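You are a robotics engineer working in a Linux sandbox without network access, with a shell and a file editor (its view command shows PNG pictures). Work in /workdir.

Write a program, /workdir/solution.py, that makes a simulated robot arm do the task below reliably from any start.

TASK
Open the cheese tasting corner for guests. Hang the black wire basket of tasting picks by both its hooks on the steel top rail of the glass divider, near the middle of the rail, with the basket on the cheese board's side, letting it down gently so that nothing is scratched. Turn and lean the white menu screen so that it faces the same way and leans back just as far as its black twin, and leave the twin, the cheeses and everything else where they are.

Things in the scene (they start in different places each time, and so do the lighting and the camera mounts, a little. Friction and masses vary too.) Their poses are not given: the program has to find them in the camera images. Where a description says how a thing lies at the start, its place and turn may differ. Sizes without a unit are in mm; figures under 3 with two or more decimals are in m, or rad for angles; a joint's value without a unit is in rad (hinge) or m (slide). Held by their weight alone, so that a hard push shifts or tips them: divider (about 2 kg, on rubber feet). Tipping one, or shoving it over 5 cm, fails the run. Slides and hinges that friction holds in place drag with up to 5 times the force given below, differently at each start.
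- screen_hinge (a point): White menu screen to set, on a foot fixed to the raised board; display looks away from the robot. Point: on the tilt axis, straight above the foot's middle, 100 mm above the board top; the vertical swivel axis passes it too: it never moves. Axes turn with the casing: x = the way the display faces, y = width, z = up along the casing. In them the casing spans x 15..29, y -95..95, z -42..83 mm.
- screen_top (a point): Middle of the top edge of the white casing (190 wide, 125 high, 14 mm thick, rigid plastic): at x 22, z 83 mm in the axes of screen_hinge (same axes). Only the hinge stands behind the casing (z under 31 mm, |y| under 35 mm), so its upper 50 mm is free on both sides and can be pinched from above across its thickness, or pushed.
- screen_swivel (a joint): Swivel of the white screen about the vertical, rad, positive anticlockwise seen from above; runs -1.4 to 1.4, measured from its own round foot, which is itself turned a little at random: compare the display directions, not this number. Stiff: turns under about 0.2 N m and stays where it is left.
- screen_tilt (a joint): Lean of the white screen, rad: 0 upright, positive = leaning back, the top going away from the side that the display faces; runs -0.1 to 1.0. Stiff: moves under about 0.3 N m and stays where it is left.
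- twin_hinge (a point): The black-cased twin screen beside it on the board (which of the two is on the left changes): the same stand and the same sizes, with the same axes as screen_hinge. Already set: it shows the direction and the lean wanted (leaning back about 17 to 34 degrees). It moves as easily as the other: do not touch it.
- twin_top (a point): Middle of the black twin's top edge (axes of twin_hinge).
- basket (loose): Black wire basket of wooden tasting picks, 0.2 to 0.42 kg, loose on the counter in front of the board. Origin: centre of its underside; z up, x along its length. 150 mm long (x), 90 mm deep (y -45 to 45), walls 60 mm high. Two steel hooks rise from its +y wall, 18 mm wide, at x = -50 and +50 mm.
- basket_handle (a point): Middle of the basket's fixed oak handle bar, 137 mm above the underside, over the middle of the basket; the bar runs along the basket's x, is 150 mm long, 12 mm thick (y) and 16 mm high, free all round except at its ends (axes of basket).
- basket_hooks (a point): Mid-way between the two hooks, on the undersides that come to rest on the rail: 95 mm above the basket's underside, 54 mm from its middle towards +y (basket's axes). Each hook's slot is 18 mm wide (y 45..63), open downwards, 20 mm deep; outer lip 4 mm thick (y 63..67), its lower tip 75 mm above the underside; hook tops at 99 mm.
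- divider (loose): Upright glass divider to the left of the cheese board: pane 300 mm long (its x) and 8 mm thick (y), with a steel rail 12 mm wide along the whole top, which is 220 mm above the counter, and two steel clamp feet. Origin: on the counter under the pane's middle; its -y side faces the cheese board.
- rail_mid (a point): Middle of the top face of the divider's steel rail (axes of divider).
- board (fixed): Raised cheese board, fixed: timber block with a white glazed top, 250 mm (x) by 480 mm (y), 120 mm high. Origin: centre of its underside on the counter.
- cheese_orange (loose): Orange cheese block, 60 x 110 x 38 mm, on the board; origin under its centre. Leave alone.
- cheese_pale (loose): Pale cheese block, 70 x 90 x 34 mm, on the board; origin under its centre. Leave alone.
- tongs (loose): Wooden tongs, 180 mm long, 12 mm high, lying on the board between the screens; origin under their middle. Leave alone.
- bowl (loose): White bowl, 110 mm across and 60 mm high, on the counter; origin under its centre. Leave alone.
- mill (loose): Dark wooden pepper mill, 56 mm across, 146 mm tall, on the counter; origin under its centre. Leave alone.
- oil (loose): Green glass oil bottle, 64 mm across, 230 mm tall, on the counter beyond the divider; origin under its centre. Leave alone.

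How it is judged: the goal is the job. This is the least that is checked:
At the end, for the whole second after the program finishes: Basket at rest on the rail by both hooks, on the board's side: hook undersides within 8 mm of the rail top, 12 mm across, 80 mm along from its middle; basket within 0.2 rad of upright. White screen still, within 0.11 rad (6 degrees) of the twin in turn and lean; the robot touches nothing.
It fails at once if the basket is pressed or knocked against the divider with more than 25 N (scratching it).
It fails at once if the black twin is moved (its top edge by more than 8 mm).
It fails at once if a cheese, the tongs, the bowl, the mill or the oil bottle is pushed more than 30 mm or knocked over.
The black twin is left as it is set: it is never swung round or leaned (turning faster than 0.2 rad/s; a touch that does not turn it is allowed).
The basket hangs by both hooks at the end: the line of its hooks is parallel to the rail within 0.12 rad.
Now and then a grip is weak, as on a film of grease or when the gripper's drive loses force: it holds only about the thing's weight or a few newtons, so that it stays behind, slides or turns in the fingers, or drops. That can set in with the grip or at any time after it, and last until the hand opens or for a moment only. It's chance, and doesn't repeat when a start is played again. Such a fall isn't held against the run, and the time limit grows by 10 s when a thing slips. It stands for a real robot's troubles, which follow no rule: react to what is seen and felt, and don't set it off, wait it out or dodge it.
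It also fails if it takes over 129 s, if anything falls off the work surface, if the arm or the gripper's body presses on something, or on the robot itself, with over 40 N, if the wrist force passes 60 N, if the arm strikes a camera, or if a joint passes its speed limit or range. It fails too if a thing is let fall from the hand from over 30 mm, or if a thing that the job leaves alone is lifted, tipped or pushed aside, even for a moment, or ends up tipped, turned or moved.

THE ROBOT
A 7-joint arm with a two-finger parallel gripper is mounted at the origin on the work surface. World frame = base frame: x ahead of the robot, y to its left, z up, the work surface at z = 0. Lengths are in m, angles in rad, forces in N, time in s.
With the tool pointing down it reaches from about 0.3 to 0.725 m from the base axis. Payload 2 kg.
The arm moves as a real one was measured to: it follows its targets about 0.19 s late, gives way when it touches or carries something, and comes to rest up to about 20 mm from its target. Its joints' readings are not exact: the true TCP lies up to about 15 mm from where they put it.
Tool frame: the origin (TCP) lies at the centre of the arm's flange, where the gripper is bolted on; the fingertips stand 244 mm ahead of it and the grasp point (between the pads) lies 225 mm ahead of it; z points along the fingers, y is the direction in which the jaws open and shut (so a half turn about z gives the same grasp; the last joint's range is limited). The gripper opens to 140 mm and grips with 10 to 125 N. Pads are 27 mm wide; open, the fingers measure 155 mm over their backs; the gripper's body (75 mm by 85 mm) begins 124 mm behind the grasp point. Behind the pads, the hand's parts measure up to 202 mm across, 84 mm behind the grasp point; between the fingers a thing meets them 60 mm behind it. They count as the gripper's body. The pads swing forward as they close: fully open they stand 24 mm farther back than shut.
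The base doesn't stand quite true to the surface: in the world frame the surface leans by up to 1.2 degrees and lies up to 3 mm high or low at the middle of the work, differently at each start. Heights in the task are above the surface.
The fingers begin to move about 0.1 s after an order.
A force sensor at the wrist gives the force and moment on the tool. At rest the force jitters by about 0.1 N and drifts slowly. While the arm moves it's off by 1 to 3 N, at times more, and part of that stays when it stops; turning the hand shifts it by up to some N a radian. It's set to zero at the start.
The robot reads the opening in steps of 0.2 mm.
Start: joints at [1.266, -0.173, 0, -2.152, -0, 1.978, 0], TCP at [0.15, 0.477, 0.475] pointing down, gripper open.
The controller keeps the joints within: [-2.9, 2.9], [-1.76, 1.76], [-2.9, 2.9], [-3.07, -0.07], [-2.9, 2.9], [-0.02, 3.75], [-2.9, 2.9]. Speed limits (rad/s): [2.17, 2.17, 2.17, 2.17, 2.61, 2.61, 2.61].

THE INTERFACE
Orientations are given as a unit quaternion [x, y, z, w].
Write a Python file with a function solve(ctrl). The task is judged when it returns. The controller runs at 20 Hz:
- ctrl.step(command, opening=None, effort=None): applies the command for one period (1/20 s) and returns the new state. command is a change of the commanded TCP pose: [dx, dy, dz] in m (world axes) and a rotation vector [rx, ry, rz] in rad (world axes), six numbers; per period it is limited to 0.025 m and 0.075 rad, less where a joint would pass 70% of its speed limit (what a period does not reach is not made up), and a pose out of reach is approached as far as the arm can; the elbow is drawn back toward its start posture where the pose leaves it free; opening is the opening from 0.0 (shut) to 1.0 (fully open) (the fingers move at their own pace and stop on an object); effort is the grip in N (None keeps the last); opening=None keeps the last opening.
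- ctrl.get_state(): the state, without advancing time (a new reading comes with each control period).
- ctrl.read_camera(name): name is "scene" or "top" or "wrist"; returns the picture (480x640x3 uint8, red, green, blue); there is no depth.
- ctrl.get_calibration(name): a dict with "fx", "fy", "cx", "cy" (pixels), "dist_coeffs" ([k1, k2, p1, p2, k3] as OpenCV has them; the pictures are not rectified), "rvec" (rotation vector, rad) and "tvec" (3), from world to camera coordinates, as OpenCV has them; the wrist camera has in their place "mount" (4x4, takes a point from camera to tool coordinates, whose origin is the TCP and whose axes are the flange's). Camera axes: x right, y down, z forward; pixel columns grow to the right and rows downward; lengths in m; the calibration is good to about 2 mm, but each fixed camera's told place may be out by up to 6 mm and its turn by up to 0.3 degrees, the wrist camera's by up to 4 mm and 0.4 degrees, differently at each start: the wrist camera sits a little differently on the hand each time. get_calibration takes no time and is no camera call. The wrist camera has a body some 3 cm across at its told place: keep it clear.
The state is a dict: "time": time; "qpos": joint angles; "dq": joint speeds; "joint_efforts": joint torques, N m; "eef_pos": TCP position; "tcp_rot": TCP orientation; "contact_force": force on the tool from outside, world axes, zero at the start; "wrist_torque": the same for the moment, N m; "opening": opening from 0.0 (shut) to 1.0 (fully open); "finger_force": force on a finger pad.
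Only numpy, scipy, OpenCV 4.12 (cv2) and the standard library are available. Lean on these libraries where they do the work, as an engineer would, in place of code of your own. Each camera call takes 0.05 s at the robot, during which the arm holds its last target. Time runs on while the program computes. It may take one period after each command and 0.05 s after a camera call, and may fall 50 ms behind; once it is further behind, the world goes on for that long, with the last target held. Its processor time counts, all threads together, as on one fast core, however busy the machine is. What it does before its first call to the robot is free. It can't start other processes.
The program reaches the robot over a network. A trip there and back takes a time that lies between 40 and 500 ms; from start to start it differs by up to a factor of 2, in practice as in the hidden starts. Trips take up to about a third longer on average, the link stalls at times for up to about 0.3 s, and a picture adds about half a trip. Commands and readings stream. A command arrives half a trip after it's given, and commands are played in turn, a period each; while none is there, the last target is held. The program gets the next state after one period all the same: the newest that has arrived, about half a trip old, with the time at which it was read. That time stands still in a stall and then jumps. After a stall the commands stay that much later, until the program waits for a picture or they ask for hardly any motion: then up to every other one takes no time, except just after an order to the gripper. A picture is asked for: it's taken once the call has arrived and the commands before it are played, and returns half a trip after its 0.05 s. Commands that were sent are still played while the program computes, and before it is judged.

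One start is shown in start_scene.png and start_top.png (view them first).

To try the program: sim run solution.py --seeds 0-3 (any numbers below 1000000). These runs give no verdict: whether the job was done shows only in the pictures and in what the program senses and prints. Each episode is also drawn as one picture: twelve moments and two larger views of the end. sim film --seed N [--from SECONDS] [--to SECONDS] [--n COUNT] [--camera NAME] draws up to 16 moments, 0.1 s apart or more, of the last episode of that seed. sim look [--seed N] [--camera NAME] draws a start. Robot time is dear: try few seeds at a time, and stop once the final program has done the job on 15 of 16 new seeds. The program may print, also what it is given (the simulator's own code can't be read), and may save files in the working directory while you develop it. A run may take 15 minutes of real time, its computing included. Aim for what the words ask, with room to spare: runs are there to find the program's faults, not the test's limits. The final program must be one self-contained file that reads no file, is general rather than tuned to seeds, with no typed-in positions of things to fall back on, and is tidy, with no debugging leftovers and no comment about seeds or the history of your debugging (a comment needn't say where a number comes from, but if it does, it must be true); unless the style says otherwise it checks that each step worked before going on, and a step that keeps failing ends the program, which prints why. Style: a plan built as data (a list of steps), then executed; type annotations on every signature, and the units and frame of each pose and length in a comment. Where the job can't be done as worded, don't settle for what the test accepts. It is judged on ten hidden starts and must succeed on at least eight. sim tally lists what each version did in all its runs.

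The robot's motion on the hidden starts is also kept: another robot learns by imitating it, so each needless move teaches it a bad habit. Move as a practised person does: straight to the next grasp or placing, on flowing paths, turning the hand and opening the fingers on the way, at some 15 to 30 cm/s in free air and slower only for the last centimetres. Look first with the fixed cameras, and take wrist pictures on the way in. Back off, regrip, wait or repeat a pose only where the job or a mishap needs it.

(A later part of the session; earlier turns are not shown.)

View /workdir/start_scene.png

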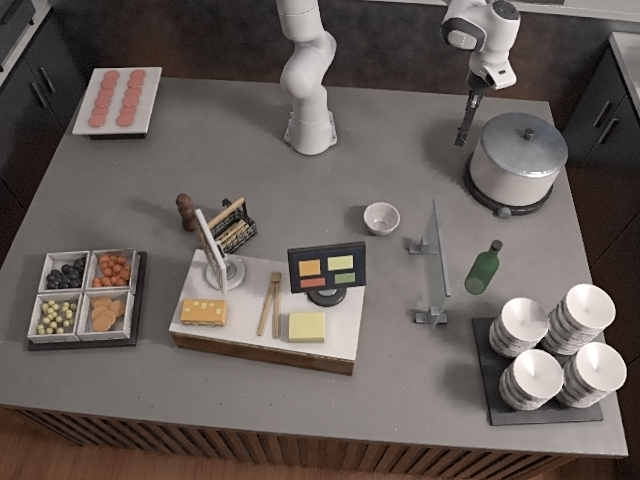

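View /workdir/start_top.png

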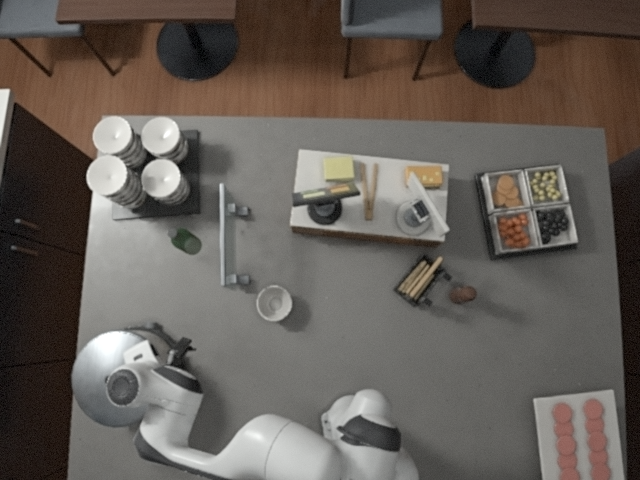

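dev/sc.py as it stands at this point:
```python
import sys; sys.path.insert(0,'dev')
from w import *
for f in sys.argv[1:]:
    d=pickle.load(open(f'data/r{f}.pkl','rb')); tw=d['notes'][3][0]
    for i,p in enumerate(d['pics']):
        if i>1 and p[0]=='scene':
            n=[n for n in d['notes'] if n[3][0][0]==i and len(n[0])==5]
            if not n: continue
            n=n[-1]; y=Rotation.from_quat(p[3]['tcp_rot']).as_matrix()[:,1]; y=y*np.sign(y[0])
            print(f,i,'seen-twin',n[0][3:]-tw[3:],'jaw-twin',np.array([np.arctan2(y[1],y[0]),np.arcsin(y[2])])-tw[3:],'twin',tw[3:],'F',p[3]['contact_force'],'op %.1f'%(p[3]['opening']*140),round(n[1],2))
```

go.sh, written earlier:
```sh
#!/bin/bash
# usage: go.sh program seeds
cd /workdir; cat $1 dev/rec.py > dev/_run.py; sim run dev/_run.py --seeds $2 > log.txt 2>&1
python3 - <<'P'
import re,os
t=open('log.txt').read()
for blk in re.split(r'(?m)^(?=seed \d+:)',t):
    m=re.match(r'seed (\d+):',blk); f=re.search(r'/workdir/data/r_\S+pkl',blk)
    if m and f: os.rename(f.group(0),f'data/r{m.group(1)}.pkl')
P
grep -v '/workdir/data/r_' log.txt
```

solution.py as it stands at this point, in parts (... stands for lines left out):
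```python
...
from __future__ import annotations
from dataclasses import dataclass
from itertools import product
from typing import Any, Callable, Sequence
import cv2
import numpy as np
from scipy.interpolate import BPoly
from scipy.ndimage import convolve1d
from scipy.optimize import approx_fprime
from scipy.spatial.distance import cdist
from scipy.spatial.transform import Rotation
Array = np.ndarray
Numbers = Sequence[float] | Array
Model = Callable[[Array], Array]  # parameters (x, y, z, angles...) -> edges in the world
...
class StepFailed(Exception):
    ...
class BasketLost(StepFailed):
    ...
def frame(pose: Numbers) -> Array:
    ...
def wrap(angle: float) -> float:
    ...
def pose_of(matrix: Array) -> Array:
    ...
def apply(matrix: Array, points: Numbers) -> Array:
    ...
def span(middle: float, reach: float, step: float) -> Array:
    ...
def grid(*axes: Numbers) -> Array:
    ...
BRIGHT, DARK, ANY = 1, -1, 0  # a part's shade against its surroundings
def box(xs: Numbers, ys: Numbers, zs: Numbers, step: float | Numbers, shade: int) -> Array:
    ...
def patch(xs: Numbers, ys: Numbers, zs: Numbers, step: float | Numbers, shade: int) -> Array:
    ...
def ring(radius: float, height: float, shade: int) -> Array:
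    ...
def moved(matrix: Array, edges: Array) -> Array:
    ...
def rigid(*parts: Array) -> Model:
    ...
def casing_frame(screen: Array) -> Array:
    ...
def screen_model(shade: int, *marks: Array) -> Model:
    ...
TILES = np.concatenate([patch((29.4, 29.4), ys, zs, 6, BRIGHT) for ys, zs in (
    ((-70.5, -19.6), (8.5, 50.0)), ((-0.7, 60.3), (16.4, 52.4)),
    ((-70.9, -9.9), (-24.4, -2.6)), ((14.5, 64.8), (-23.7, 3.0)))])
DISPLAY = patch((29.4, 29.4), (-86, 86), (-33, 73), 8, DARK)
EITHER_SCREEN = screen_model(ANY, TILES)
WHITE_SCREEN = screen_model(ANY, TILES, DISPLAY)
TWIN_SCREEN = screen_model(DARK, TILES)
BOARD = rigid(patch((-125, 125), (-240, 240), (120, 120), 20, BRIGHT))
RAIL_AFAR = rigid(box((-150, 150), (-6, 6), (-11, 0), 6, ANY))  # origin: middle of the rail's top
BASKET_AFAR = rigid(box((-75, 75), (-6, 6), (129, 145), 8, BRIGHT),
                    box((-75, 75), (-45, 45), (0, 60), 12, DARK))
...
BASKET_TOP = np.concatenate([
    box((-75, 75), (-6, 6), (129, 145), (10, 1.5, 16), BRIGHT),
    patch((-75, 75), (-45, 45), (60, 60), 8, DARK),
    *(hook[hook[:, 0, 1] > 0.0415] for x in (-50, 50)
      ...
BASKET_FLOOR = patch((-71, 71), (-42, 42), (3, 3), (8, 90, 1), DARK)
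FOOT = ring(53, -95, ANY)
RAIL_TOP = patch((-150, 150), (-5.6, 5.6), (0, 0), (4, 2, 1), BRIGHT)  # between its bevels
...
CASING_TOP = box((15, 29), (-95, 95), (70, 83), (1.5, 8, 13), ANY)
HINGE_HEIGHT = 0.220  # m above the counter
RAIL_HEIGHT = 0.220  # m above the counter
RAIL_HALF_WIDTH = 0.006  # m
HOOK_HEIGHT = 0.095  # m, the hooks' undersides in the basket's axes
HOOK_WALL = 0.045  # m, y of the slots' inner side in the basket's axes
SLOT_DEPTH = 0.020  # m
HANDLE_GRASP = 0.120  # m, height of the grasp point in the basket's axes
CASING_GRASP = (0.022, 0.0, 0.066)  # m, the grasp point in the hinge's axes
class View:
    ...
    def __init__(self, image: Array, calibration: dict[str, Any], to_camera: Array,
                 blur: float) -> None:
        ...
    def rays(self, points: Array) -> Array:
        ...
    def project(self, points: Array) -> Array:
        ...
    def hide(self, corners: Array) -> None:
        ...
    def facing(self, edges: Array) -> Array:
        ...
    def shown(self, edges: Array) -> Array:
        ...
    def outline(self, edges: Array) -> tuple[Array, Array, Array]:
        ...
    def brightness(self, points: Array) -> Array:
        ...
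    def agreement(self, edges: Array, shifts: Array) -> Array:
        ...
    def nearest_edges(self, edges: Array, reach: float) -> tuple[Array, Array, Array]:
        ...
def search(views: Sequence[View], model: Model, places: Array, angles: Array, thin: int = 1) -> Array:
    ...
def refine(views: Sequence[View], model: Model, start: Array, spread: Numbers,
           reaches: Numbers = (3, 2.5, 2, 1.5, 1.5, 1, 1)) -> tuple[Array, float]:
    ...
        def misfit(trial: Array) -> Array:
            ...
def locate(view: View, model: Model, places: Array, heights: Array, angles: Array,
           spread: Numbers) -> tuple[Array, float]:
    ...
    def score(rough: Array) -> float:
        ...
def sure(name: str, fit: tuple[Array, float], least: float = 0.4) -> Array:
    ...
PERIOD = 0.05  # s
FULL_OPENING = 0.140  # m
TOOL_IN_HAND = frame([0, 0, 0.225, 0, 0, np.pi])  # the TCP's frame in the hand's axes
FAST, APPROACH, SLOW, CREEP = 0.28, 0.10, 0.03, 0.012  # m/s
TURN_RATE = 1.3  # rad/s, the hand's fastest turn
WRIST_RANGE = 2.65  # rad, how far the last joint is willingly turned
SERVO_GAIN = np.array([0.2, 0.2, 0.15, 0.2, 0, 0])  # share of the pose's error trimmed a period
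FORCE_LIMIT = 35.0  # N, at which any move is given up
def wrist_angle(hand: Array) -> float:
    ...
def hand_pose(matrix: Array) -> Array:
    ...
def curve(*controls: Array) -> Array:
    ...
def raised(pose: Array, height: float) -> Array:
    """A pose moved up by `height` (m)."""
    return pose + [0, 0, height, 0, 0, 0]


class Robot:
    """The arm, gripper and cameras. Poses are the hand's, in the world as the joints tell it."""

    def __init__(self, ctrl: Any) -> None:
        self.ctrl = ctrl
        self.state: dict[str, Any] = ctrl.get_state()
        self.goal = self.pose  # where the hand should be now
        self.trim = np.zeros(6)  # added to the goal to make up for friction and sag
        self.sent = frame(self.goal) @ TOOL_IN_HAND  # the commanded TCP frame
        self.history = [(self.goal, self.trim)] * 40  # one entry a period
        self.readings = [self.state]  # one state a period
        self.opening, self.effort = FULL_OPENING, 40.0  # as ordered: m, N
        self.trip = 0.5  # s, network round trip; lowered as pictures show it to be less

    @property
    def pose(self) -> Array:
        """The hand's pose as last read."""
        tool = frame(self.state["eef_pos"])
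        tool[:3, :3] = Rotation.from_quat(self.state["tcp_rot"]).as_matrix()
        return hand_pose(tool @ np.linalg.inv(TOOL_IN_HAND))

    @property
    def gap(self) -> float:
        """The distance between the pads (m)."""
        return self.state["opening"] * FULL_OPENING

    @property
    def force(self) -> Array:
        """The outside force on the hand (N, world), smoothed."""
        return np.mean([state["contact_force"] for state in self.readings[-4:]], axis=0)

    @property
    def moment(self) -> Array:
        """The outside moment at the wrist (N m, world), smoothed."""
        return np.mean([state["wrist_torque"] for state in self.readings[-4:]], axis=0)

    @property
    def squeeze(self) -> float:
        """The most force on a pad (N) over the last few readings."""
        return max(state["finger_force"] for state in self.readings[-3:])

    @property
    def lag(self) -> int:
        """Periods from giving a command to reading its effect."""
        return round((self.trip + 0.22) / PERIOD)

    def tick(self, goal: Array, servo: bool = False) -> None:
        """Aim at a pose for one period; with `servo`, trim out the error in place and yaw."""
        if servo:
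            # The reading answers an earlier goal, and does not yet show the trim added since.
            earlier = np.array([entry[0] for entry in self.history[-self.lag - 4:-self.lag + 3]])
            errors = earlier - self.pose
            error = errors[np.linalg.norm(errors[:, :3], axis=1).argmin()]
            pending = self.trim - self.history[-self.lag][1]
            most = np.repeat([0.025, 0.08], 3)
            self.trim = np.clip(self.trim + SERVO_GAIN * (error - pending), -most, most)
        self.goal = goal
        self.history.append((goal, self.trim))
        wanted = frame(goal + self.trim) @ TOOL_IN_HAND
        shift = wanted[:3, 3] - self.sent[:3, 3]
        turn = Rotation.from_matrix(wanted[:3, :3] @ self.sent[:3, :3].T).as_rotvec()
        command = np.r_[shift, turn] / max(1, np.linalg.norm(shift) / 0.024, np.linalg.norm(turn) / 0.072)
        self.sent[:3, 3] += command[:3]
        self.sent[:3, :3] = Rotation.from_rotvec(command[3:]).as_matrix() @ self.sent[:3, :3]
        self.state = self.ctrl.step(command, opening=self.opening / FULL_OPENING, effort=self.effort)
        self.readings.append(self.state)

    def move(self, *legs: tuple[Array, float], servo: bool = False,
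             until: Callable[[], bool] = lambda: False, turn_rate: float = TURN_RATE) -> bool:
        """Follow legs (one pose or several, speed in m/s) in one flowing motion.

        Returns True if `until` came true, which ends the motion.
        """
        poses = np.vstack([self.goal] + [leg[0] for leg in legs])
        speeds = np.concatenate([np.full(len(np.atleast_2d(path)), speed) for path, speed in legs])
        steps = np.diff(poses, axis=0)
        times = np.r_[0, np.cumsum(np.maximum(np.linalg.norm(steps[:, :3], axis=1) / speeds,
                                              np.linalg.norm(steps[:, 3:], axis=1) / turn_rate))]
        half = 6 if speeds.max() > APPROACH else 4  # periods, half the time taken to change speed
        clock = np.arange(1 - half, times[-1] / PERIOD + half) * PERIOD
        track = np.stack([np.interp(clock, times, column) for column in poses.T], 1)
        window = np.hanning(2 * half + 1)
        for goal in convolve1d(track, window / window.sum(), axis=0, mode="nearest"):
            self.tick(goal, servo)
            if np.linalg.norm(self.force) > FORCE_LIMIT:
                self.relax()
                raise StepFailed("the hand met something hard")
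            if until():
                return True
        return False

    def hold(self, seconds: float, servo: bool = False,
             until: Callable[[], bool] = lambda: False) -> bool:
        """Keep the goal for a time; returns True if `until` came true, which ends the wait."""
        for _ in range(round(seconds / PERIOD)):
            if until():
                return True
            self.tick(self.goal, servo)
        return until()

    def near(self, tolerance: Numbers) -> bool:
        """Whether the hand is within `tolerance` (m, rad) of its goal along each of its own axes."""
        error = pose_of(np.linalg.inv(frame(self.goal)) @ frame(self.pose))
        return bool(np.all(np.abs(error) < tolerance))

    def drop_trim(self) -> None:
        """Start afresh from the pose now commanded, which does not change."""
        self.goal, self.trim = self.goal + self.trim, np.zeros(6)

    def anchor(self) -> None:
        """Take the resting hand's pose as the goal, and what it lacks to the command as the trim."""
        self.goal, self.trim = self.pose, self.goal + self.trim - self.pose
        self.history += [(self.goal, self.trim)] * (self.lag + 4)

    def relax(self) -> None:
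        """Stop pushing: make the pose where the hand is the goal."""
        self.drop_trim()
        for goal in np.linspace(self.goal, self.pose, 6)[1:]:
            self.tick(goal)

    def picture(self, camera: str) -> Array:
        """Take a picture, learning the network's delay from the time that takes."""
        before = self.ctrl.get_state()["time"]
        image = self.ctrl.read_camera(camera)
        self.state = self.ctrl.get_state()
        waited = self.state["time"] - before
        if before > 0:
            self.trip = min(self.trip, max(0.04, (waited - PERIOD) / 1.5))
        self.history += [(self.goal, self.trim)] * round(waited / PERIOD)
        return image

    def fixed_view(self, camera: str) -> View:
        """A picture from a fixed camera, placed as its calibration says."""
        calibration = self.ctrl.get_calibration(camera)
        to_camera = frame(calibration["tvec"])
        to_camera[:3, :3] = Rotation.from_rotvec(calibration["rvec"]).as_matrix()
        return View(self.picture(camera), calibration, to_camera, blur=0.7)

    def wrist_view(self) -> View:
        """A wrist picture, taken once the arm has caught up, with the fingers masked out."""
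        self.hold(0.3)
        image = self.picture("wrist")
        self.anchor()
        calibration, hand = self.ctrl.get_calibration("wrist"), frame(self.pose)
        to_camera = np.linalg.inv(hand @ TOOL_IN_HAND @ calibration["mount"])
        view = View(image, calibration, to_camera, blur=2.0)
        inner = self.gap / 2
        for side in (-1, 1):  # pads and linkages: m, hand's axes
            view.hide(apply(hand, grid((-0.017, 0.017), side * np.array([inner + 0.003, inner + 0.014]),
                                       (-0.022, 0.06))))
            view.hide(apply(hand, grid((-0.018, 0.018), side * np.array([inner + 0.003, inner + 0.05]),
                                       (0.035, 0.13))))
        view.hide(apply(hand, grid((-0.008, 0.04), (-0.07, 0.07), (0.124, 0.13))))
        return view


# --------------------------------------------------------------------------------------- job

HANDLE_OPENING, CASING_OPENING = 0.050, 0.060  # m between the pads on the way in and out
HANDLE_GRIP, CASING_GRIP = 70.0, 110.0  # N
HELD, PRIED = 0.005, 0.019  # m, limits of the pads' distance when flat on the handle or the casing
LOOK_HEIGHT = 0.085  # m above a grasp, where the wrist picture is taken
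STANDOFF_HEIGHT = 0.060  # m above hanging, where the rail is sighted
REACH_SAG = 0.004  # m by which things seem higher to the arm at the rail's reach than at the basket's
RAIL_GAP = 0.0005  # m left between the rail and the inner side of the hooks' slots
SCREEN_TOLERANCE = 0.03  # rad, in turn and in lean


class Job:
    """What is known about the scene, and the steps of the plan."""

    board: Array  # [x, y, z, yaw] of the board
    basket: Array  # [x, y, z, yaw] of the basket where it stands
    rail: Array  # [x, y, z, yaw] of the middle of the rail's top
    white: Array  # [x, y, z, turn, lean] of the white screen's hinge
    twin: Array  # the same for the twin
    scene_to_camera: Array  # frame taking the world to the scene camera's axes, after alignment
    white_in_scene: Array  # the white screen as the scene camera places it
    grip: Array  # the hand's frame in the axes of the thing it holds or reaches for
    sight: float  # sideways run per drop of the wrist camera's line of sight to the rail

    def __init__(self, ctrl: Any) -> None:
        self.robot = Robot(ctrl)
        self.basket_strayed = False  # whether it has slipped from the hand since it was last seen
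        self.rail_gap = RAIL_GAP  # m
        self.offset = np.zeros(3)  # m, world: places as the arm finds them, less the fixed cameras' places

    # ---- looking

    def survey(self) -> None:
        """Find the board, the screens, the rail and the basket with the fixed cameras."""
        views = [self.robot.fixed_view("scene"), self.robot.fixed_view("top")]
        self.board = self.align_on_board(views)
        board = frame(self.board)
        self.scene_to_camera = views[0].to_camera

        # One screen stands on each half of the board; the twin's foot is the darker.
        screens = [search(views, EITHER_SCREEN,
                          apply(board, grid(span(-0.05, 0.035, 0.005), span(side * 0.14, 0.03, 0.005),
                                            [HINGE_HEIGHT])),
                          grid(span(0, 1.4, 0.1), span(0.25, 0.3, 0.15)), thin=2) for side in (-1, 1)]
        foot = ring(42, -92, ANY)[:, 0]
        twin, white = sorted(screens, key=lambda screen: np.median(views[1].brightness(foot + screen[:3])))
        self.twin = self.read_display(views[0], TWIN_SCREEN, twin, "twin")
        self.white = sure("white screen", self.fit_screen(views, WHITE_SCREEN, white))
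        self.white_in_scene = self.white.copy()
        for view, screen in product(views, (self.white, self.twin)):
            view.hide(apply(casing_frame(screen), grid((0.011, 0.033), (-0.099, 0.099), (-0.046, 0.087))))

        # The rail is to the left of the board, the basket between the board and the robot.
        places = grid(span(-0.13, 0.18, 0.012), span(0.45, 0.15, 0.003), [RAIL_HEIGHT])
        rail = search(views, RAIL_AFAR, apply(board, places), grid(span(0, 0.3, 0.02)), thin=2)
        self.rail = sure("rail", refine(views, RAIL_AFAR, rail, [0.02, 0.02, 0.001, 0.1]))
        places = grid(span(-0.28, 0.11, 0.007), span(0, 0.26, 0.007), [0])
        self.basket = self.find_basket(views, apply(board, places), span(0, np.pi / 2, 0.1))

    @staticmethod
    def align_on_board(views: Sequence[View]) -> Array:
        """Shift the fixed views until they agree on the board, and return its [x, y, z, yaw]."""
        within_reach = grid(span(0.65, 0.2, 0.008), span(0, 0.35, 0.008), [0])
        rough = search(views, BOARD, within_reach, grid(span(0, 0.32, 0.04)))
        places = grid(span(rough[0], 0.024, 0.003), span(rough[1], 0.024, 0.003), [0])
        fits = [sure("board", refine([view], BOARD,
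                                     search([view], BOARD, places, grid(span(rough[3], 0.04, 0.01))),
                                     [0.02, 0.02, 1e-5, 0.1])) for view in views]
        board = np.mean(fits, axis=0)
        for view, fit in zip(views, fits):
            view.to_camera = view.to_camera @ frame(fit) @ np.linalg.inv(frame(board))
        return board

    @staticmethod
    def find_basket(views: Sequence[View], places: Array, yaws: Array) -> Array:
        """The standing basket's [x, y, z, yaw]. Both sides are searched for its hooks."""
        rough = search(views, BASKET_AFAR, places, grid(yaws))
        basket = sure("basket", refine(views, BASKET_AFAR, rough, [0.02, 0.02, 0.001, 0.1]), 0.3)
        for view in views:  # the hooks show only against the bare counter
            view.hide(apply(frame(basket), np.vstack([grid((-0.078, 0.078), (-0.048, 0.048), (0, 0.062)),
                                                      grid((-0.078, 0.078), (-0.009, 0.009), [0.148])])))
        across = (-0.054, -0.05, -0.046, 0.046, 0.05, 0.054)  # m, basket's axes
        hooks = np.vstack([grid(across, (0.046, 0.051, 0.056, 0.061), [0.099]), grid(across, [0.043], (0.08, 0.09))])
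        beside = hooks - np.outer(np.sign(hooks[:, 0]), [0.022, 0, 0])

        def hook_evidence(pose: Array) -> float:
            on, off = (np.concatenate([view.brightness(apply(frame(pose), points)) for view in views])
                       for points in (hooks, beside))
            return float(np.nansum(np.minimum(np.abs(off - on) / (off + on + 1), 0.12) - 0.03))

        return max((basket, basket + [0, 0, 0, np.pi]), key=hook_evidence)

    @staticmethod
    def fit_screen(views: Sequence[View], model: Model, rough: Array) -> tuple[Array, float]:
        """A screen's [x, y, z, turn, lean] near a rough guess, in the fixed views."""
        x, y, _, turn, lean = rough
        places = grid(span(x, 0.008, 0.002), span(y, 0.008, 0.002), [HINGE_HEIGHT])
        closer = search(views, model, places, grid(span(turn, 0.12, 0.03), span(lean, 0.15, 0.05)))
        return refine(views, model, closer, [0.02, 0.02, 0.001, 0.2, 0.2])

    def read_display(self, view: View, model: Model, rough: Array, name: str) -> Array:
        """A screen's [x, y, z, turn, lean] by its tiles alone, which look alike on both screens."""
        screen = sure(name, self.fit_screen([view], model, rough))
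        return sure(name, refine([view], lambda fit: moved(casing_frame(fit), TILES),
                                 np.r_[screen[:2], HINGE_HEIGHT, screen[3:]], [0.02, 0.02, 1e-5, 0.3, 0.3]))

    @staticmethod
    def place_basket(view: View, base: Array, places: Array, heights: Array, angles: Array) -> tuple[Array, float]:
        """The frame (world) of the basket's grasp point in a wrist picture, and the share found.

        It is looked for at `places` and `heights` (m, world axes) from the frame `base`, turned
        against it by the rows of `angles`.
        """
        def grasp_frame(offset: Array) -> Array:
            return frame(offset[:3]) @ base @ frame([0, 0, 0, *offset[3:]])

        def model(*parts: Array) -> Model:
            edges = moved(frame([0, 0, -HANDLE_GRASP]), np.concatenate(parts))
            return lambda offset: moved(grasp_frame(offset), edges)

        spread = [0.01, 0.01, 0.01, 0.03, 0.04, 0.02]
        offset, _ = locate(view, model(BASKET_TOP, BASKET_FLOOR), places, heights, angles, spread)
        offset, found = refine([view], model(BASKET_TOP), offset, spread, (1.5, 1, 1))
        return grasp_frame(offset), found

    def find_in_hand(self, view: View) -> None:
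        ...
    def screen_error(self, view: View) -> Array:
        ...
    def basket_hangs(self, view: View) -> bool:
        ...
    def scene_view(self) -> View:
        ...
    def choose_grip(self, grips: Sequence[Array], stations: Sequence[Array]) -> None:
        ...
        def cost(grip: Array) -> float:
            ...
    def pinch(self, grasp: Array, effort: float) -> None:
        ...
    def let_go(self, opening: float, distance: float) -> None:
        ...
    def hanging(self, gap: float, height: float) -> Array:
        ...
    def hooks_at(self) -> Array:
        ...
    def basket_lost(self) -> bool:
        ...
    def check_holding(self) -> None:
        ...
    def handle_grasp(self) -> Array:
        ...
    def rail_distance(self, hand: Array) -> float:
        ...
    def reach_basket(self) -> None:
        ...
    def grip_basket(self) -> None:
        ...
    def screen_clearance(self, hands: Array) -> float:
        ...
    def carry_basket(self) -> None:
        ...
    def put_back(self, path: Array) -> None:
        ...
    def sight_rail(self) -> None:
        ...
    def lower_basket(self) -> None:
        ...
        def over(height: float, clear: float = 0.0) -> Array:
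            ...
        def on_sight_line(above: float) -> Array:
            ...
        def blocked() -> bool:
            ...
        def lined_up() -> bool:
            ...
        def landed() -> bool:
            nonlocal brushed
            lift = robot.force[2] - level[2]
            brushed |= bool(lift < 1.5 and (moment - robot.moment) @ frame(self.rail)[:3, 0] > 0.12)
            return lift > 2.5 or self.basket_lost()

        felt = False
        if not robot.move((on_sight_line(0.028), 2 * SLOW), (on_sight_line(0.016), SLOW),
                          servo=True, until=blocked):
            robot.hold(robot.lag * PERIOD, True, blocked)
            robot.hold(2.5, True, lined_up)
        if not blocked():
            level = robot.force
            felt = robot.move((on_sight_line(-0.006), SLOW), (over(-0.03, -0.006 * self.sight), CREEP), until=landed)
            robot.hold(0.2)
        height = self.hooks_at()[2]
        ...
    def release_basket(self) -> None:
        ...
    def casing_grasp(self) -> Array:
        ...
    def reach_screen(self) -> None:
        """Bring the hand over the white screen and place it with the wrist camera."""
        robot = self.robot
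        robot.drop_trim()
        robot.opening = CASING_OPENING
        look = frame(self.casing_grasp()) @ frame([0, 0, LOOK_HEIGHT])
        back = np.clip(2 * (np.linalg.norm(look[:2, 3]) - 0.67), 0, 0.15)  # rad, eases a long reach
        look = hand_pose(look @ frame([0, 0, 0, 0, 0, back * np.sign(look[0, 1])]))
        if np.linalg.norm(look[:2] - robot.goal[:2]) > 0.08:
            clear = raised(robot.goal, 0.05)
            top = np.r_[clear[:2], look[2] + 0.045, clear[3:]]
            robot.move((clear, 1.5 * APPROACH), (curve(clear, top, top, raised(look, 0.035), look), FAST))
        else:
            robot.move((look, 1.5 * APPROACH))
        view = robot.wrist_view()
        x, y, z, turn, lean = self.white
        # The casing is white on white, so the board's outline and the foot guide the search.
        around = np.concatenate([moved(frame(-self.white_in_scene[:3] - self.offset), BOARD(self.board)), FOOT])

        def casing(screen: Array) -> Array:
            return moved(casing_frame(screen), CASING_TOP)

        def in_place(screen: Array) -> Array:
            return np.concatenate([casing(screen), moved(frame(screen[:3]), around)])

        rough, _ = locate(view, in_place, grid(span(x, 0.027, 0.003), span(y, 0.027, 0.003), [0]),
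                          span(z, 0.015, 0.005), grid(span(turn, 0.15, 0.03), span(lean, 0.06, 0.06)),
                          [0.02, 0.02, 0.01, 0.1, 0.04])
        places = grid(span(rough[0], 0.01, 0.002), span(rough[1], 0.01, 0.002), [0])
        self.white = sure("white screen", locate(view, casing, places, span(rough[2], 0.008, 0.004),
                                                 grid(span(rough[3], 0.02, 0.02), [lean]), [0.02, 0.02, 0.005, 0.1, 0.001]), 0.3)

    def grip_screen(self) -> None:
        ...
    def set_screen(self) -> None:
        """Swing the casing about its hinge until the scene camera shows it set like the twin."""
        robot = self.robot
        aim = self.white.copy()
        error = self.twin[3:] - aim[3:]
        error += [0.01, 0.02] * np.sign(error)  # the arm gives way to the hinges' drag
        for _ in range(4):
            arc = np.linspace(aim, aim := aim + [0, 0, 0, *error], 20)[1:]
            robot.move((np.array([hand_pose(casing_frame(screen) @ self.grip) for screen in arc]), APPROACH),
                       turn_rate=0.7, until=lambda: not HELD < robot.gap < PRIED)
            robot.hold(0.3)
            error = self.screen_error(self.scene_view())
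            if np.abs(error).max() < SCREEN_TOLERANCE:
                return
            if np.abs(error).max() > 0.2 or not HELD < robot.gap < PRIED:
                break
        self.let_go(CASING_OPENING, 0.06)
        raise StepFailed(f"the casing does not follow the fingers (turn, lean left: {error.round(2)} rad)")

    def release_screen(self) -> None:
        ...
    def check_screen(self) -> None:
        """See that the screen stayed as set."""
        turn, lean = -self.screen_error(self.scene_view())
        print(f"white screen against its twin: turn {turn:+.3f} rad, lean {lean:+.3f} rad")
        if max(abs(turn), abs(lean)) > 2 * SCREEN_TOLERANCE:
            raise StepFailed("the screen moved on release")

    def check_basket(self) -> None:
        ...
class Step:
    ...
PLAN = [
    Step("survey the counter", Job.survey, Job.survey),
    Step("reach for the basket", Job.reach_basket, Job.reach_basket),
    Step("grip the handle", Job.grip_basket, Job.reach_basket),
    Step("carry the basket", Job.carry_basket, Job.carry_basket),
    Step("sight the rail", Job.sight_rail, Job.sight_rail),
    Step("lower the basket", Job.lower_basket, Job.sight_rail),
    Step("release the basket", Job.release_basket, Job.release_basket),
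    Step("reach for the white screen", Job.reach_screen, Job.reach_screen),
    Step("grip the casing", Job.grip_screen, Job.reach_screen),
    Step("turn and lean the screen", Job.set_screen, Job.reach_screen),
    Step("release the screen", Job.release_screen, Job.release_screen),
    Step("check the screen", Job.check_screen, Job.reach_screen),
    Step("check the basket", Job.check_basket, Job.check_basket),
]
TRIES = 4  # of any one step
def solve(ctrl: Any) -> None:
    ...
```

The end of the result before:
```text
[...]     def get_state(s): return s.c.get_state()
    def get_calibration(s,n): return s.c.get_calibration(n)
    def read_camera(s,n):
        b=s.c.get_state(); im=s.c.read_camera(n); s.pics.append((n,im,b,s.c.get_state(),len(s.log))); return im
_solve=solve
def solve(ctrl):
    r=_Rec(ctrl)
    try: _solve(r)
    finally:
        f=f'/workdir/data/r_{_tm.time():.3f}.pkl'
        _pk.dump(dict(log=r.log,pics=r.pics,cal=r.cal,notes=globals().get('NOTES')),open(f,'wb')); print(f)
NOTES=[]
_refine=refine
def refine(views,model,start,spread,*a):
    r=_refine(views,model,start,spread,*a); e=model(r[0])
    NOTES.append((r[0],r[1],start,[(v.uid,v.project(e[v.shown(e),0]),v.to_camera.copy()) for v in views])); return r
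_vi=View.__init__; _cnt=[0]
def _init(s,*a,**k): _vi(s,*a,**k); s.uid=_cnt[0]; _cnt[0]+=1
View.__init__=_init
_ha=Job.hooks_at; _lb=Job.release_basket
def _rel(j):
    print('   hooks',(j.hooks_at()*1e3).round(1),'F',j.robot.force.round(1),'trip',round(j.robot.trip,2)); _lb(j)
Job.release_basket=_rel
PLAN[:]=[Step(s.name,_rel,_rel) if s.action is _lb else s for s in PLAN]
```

```bash
cd /workdir && sed -n '680,792p' solution.py; sim tally
```

```text
        view = self.robot.fixed_view("scene")
        view.to_camera = self.scene_to_camera
        return view

    # ---- gripping

    def choose_grip(self, grips: Sequence[Array], stations: Sequence[Array]) -> None:
        """Take the grip that turns the hand least while its thing passes the stations (frames)."""
        def cost(grip: Array) -> float:
            hands = [hand_pose(station @ grip) for station in stations]
            turning = np.abs(np.diff([self.robot.goal[3]] + [hand[3] for hand in hands])).sum()
            return turning + 100 * sum(max(0, abs(wrist_angle(hand)) - WRIST_RANGE) for hand in hands)

        self.grip = min(grips, key=cost)

    def pinch(self, grasp: Array, effort: float) -> None:
        """Come down along the fingers to a grasp pose (world) and close on what is there."""
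        robot = self.robot
        entry = hand_pose(frame(grasp) @ frame([0, 0, 0.055]))
        end = hand_pose(frame(grasp) @ frame([0, 0, 0.015]))
        if np.any(np.abs(grasp - robot.goal)[[0, 1, 3]] > [0.07, 0.07, 0.3]):
            robot.move((hand_pose(frame(grasp) @ frame([0, 0, LOOK_HEIGHT])), FAST))
        level = robot.force
        if robot.move((curve(robot.goal, entry, entry, end), APPROACH), (grasp, 2 * SLOW), servo=True,
                      until=lambda: np.linalg.norm(robot.force - level) > 8):
            self.let_go(robot.opening, LOOK_HEIGHT / 2)
            raise StepFailed("the fingers bumped into something")
        robot.hold(1.5, True, lambda: robot.near([0.007, 0.004, 0.006, 0.04, 0.1, 0.1]))
        opening, robot.effort = robot.opening, effort
        for _ in range(2):  # a grip that closes weakly is taken again on the spot
            robot.opening = 0.0
            robot.hold(1.0 + robot.trip, until=lambda: robot.squeeze > effort / 2 and robot.gap < PRIED)
            on_it = HELD < robot.gap < PRIED
            if on_it and robot.squeeze > effort / 2:
                return
            self.let_go(opening, 0.0)
            if not on_it:
                break
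        self.let_go(opening, LOOK_HEIGHT / 2)
        raise StepFailed("the grip did not take hold")

    def let_go(self, opening: float, distance: float) -> None:
        """Open the fingers (m) and draw them back by `distance` (m) along their own line."""
        robot = self.robot
        robot.opening = opening
        robot.relax()
        if not robot.hold(1.5, until=lambda: robot.gap > 0.025):
            raise StepFailed("the fingers do not open")
        if distance:
            robot.move((hand_pose(frame(robot.goal) @ frame([0, 0, distance])), 1.5 * APPROACH))

    # ---- the basket

    def hanging(self, gap: float, height: float) -> Array:
        """The basket's frame (world), `gap` (m) clear of the rail and `height` (m) above hanging."""
        return frame(self.rail) @ frame([0, -(HOOK_WALL + RAIL_HALF_WIDTH + gap), height - HOOK_HEIGHT])

    def hooks_at(self) -> Array:
        """The held basket's pose against hanging with no gap (rail's axes)."""
        basket = frame(self.robot.pose) @ np.linalg.inv(self.grip)
        hooks = frame([0, HOOK_WALL + RAIL_HALF_WIDTH, HOOK_HEIGHT])
        return pose_of(np.linalg.inv(frame(self.rail)) @ basket @ hooks)

    def basket_lost(self) -> bool:
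        """Whether the pads have closed on nothing; if so, note where the basket fell from."""
        if self.robot.gap < HELD and not self.basket_strayed:
            fell = pose_of(frame(self.robot.pose) @ np.linalg.inv(self.grip))
            self.basket = np.r_[fell[:2], self.basket[2], fell[3]]
            self.basket_strayed = True
        return self.basket_strayed

    def check_holding(self) -> None:
        """Fail if the basket has left the hand."""
        if self.basket_lost():
            raise BasketLost("the basket slipped out of the fingers")

    def handle_grasp(self) -> Array:
        """The hand's pose (world) on the standing basket's handle."""
        self.choose_grip([frame([0, 0, HANDLE_GRASP, yaw]) for yaw in (0, np.pi)],
                         [frame(self.basket), self.hanging(0.02, 0)])
        hand = frame(self.basket) @ self.grip
        # Beside the divider, the hand leans away from it to keep its knuckles off the rail.
        lean = frame([0, 0, 0, self.rail[3], 0, np.clip(1.0 - self.rail_distance(hand) / 0.1, 0, 0.25)])
        hand[:3, :3] = (lean @ frame([0, 0, 0, -self.rail[3]]) @ hand)[:3, :3]
        return hand_pose(hand)

    def rail_distance(self, hand: Array) -> float:
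        """How far (m) a hand frame (world) is from the divider's pane; infinite beyond its ends."""
        along, across, _ = apply(np.linalg.inv(frame(self.rail)), hand[:3, 3])
        return -across if abs(along) < 0.23 else np.inf

    def reach_basket(self) -> None:
        """Bring the hand over the basket and place it with the wrist camera."""
        robot = self.robot
        robot.drop_trim()
        robot.opening = HANDLE_OPENING
        height = 2.5 * LOOK_HEIGHT if self.basket_strayed else LOOK_HEIGHT
        look = raised(self.handle_grasp(), height)
        arch = min(0.06, np.linalg.norm(look[:2] - robot.goal[:2]) / 4)
        robot.move((curve(robot.goal, raised((robot.goal + look) / 2, arch), raised(look, arch), look), FAST))
        view = robot.wrist_view()
        x, y, z, yaw = self.basket
        if self.basket_strayed:
            x, y, z, yaw = search([view], BASKET_AFAR, grid(span(x, 0.14, 0.004), span(y, 0.14, 0.004), [z]),
                                  grid(span(0, np.pi / 2, 0.05)), thin=2)
        places = grid(span(0, 0.036, 0.003), span(0, 0.036, 0.003), [0])
        fits = [self.place_basket(view, frame([x, y, HANDLE_GRASP, yaw + half_turn]), places,
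                                  span(0, 0.02, 0.005), grid(span(0, 0.06, 0.03), [0], [0]))
                for half_turn in (0, np.pi)]  # the hooks may be on either side
        self.basket = raised(pose_of(sure("basket", max(fits, key=lambda fit: fit[1]))), -HANDLE_GRASP)[:4]
        self.basket_strayed = False
        if not self.offset.any():
            self.offset = self.basket[:3] - [x, y, -REACH_SAG]
version 1, dev/probe.py: 2 runs, on seeds 0-1; peak wrist force 0 N, highest fall 0 mm, largest shift of a thing to be left alone 0 mm
version 2, dev/probe.py: 14 runs, on seeds 2-15; peak wrist force 0 N, highest fall 0 mm, largest shift of a thing to be left alone 0 mm
version 3, dev/_run.py: 1 runs, on seeds 3; peak wrist force 5 N, highest fall 0 mm, largest shift of a thing to be left alone 0 mm
version 4, dev/_run.py: 1 runs, on seeds 3; peak wrist force 7 N, highest fall 0 mm, largest shift of a thing to be left alone 0 mm
version 5, dev/_run.py: 3 runs, on seeds 0-2; peak wrist force 45 N, highest fall 46 mm, largest shift of a thing to be left alone 338 mm
version 6, dev/_run.py: 2 runs, on seeds 0-1; peak wrist force 9 N, highest fall 1 mm, largest shift of a thing to be left alone 0 mm
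version 7, dev/_run.py: 1 runs, on seeds 2; peak wrist force 4 N, highest fall 0 mm, largest shift of a thing to be left alone 0 mm
version 8, dev/_run.py: 4 runs, on seeds 5-8; peak wrist force 9 N, highest fall 1 mm, largest shift of a thing to be left alone 0 mm
version 9, dev/_run.py: 5 runs, on seeds 6,9-12; peak wrist force 8 N, highest fall 1 mm, largest shift of a thing to be left alone 0 mm
The program as it stands hasn't run.
```

```bash
cd /workdir && python3 dev/sc.py 6 9 10 11 12; awk 'length>110{print FILENAME":"FNR": "length}' solution.py; python3 -m pyflakes solution.py 2>&1 | head; cat dev/an.py
```

```text
6 5 seen-twin [-0.047  0.002] jaw-twin [-0.058  0.01 ] twin [0.301 0.342] F [-2.331  4.008  2.702] op 11.2 0.89
6 6 seen-twin [-0.01   0.013] jaw-twin [-0.02   0.018] twin [0.301 0.342] F [ 0.931  2.617 -0.04 ] op 11.2 0.89
6 7 seen-twin [-0.01   0.014] jaw-twin [-0.007  0.033] twin [0.301 0.342] F [-1.276  0.425 -0.035] op 60.0 0.93
9 5 seen-twin [-0.031 -0.006] jaw-twin [-0.036  0.011] twin [0.219 0.398] F [1.609 2.956 1.202] op 11.9 0.94
9 6 seen-twin [-0.004  0.004] jaw-twin [-0.009  0.022] twin [0.219 0.398] F [-0.444  3.684  2.053] op 11.9 0.94
9 7 seen-twin [-0.004  0.005] jaw-twin [-0.007  0.037] twin [0.219 0.398] F [-0.231  0.253  0.557] op 60.0 0.97
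10 5 seen-twin [ 0.007 -0.034] jaw-twin [-0.004 -0.001] twin [0.217 0.343] F [1.816 1.245 1.668] op 11.6 0.89
10 6 seen-twin [0.008 0.002] jaw-twin [-0.005  0.034] twin [0.217 0.343] F [1.524 2.085 1.735] op 11.6 0.9
10 7 seen-twin [0.009 0.008] jaw-twin [-0.003  0.044] twin [0.217 0.343] F [-0.084 -0.299 -0.462] op 60.0 0.94
11 5 seen-twin [-0.005 -0.033] jaw-twin [-0.01  -0.006] twin [0.16  0.503] F [-1.242  4.335  2.66 ] op 11.2 0.93
11 6 seen-twin [ 0.004 -0.001] jaw-twin [-0.     0.027] twin [0.16  0.503] F [-1.374  4.049  2.724] op 11.2 0.94
11 7 seen-twin [0.005 0.002] jaw-twin [0.013 0.044] twin [0.16  0.503] F [-0.261 -0.396 -0.141] op 60.0 0.97
12 5 seen-twin [ 0.032 -0.026] jaw-twin [0.029 0.009] twin [0.041 0.469] F [3.36  3.707 1.084] op 10.9 0.96
12 6 seen-twin [0.033 0.014] jaw-twin [0.027 0.036] twin [0.041 0.469] F [3.401 2.769 1.424] op 10.9 0.96
12 7 seen-twin [0.033 0.014] jaw-twin [0.021 0.036] twin [0.041 0.469] F [4.332 1.384 0.37 ] op 10.9 0.96
12 8 seen-twin [0.008 0.006] jaw-twin [-0.009  0.036] twin [0.041 0.469] F [ 4.955  1.06  -0.376] op 10.9 0.96
12 9 seen-twin [0.007 0.009] jaw-twin [-0.021  0.042] twin [0.041 0.469] F [-0.413 -0.234  0.043] op 60.0 0.98
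solution.py:608: 117
solution.py:633: 115
solution.py:893: 117
solution.py:941: 112
solution.py:954: 129
import pickle,sys,numpy as np,cv2
from scipy.spatial.transform import Rotation as R
np.set_printoptions(precision=1,suppress=True,linewidth=220)
d=pickle.load(open(f'data/r{sys.argv[1]}.pkl','rb'))
s0=d['pics'][0][2]; p=s0['eef_pos'].copy(); r=R.from_quat(s0['tcp_rot'])
a,b,k=map(float,sys.argv[2:5])
pi={x[4]:x for x in d['pics']}
for i,(c,o,e,s) in enumerate(d['log']):
    if i in pi and a<=s['time']<=b: print('PIC',pi[i][0],pi[i][2]['time'],pi[i][3]['time'])
    p=p+c[:3]; r=R.from_rotvec(c[3:])*r; m=R.from_quat(s['tcp_rot'])
    g=p+r.apply([0,0,.225]); gm=s['eef_pos']+m.apply([0,0,.225])
    if i%k==0 and a<=s['time']<=b: print(i,'%.2f'%s['time'],'cmd',g*1e3,'meas',gm*1e3,'e',(gm-g)*1e3,'rot',(m*r.inv()).as_rotvec()*1e3,'F',s['contact_force'],'M',s['wrist_torque']*10,'op %.1f %.0f'%(s['opening']*140,s['finger_force']))
```

```bash
cd /workdir && python3 - <<'P'
s=open('solution.py').read()
def R(a,b):
    global s
    assert s.count(a)==1,(s.count(a),a); s=s.replace(a,b)
R("SCREEN_TOLERANCE = 0.03  # rad, in turn and in lean","SCREEN_TOLERANCE = 0.04  # rad, in turn and in lean\nSCREEN_GIVE = np.array([0.015, 0.03])  # rad of turn and lean that the arm gives way to the hinges' drag")
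R("""        error = self.twin[3:] - aim[3:]
        error += [0.01, 0.02] * np.sign(error)  # the arm gives way to the hinges' drag
        for _ in range(4):
            arc = np.linspace(aim, aim := aim + [0, 0, 0, *error], 20)[1:]
""","""        error, give = self.twin[3:] - aim[3:], np.zeros(2)
        for _ in range(4):
            swing = error + SCREEN_GIVE * np.sign(error) - give
            give = SCREEN_GIVE * np.sign(error)
            arc = np.linspace(aim, aim := aim + [0, 0, 0, *swing], 20)[1:]
""")
R("""                break
        self.let_go(CASING_OPENING, 0.06)
""","""                break
        self.let_go(CASING_OPENING, 0.06)
""")
R("> 2 * SCREEN_TOLERANCE","> 1.5 * SCREEN_TOLERANCE")
R("""        hooks = np.vstack([grid(across, (0.046, 0.051, 0.056, 0.061), [0.099]), grid(across, [0.043], (0.08, 0.09))])
""","""        hooks = np.vstack([grid(across, (0.046, 0.051, 0.056, 0.061), [0.099]),
                           grid(across, [0.043], (0.08, 0.09))])
""")
R("""    def place_basket(view: View, base: Array, places: Array, heights: Array, angles: Array) -> tuple[Array, float]:
""","""    def place_basket(view: View, base: Array, places: Array, heights: Array,
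                     angles: Array) -> tuple[Array, float]:
""")
R("""            felt = robot.move((on_sight_line(-0.006), SLOW), (over(-0.03, -0.006 * self.sight), CREEP), until=landed)
""","""            felt = robot.move((on_sight_line(-0.006), SLOW), (over(-0.03, -0.006 * self.sight), CREEP),
                              until=landed)
""")
R("""        around = np.concatenate([moved(frame(-self.white_in_scene[:3] - self.offset), BOARD(self.board)), FOOT])
""","""        hinge = self.white_in_scene[:3] + self.offset
        around = np.concatenate([moved(frame(-hinge), BOARD(self.board)), FOOT])  # about the hinge
""")
R("""        self.white = sure("white screen", locate(view, casing, places, span(rough[2], 0.008, 0.004),
                                                 grid(span(rough[3], 0.02, 0.02), [lean]), [0.02, 0.02, 0.005, 0.1, 0.001]), 0.3)
""","""        fit = locate(view, casing, places, span(rough[2], 0.008, 0.004),
                     grid(span(rough[3], 0.02, 0.02), [lean]), [0.02, 0.02, 0.005, 0.1, 0.001])
        self.white = sure("white screen", fit, 0.3)
""")
open('solution.py','w').write(s)
P
cat > dev/slip.py <<'P'

# dev only: emulate a weak grip by lowering the effort / opening the fingers once
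import os
_MODE=MODE_
_step0=_Rec.step
_S=dict(t0=None,done=False,n=0)
def _step(s,cmd,opening=None,effort=None):
    st=s.c.get_state()
    kind,z=_MODE
    held=opening==0.0 and st['finger_force']>30
    if _S['t0'] is None and held and (st['eef_pos'][2]-0.345>z if kind!='screen' else effort>100):
        _S['t0']=st['time']; print('   EMULATE',kind,round(st['time'],1))
    if _S['t0'] is not None and not _S['done']:
        _S['n']+=1
        if kind=='drop':
            opening=0.2 if _S['n']<12 else opening
            if _S['n']>=12: _S['done']=True
        else:
            if opening>0: _S['done']=True
            else: effort=10
    return _step0(s,cmd,opening,effort)
_Rec.step=_step
P
cat > dev/gos.sh <<'P'
#!/bin/bash
cd /workdir; (cat dev/rec.py; sed "s/MODE_/$2/" dev/slip.py) > dev/_rec2.py
sed 's#dev/rec.py#dev/_rec2.py#' dev/go.sh > dev/_go2.sh; bash dev/_go2.sh solution.py $1
P
chmod +x dev/gos.sh; dev/gos.sh 13 "('drop',0.09)"
```

```text
seed 13: ran (57.28 s, 2.55 s of it while the program computed)
  peaks (forces smoothed over 0.04 s; joint_speed as a share of its limit): {'wrist_N': 6.44, 'joint_speed': 0.44}
  printed:
      1.0 s  done: survey the counter
      5.1 s  done: reach for the basket
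      7.7 s  done: grip the handle
       EMULATE drop 9.2
     11.0 s  failed to carry the basket: the basket slipped out of the fingers
     12.6 s  failed to reach for the basket: cannot make out the basket (35% of its outline found)
     14.4 s  done: reach for the basket
     18.2 s  done: grip the handle
     20.9 s  failed to carry the basket: the grip went weak, so the basket was put down again
     22.8 s  done: reach for the basket
     25.6 s  done: grip the handle
     26.8 s  failed to carry the basket: the basket slipped out of the fingers
     28.7 s  done: reach for the basket
     32.6 s  done: grip the handle
     35.8 s  done: carry the basket
     36.7 s  done: sight the rail
     42.6 s  done: lower the basket
       hooks [ 3.7  1.9  1.2 -4.5 32.6 -2.9] F [ 0.6 -2.5  0.1] trip 0.35
     43.2 s  done: release the basket
     47.2 s  done: reach for the white screen
     49.8 s  done: grip the casing
     52.8 s  done: turn and lean the screen
     54.5 s  done: release the screen
    white screen against its twin: turn -0.013 rad, lean +0.007 rad
     55.1 s  done: check the screen
     55.7 s  done: check the basket
seed 13 drawn, picture: /workdir/pics/film_34_13.png
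1 run
```

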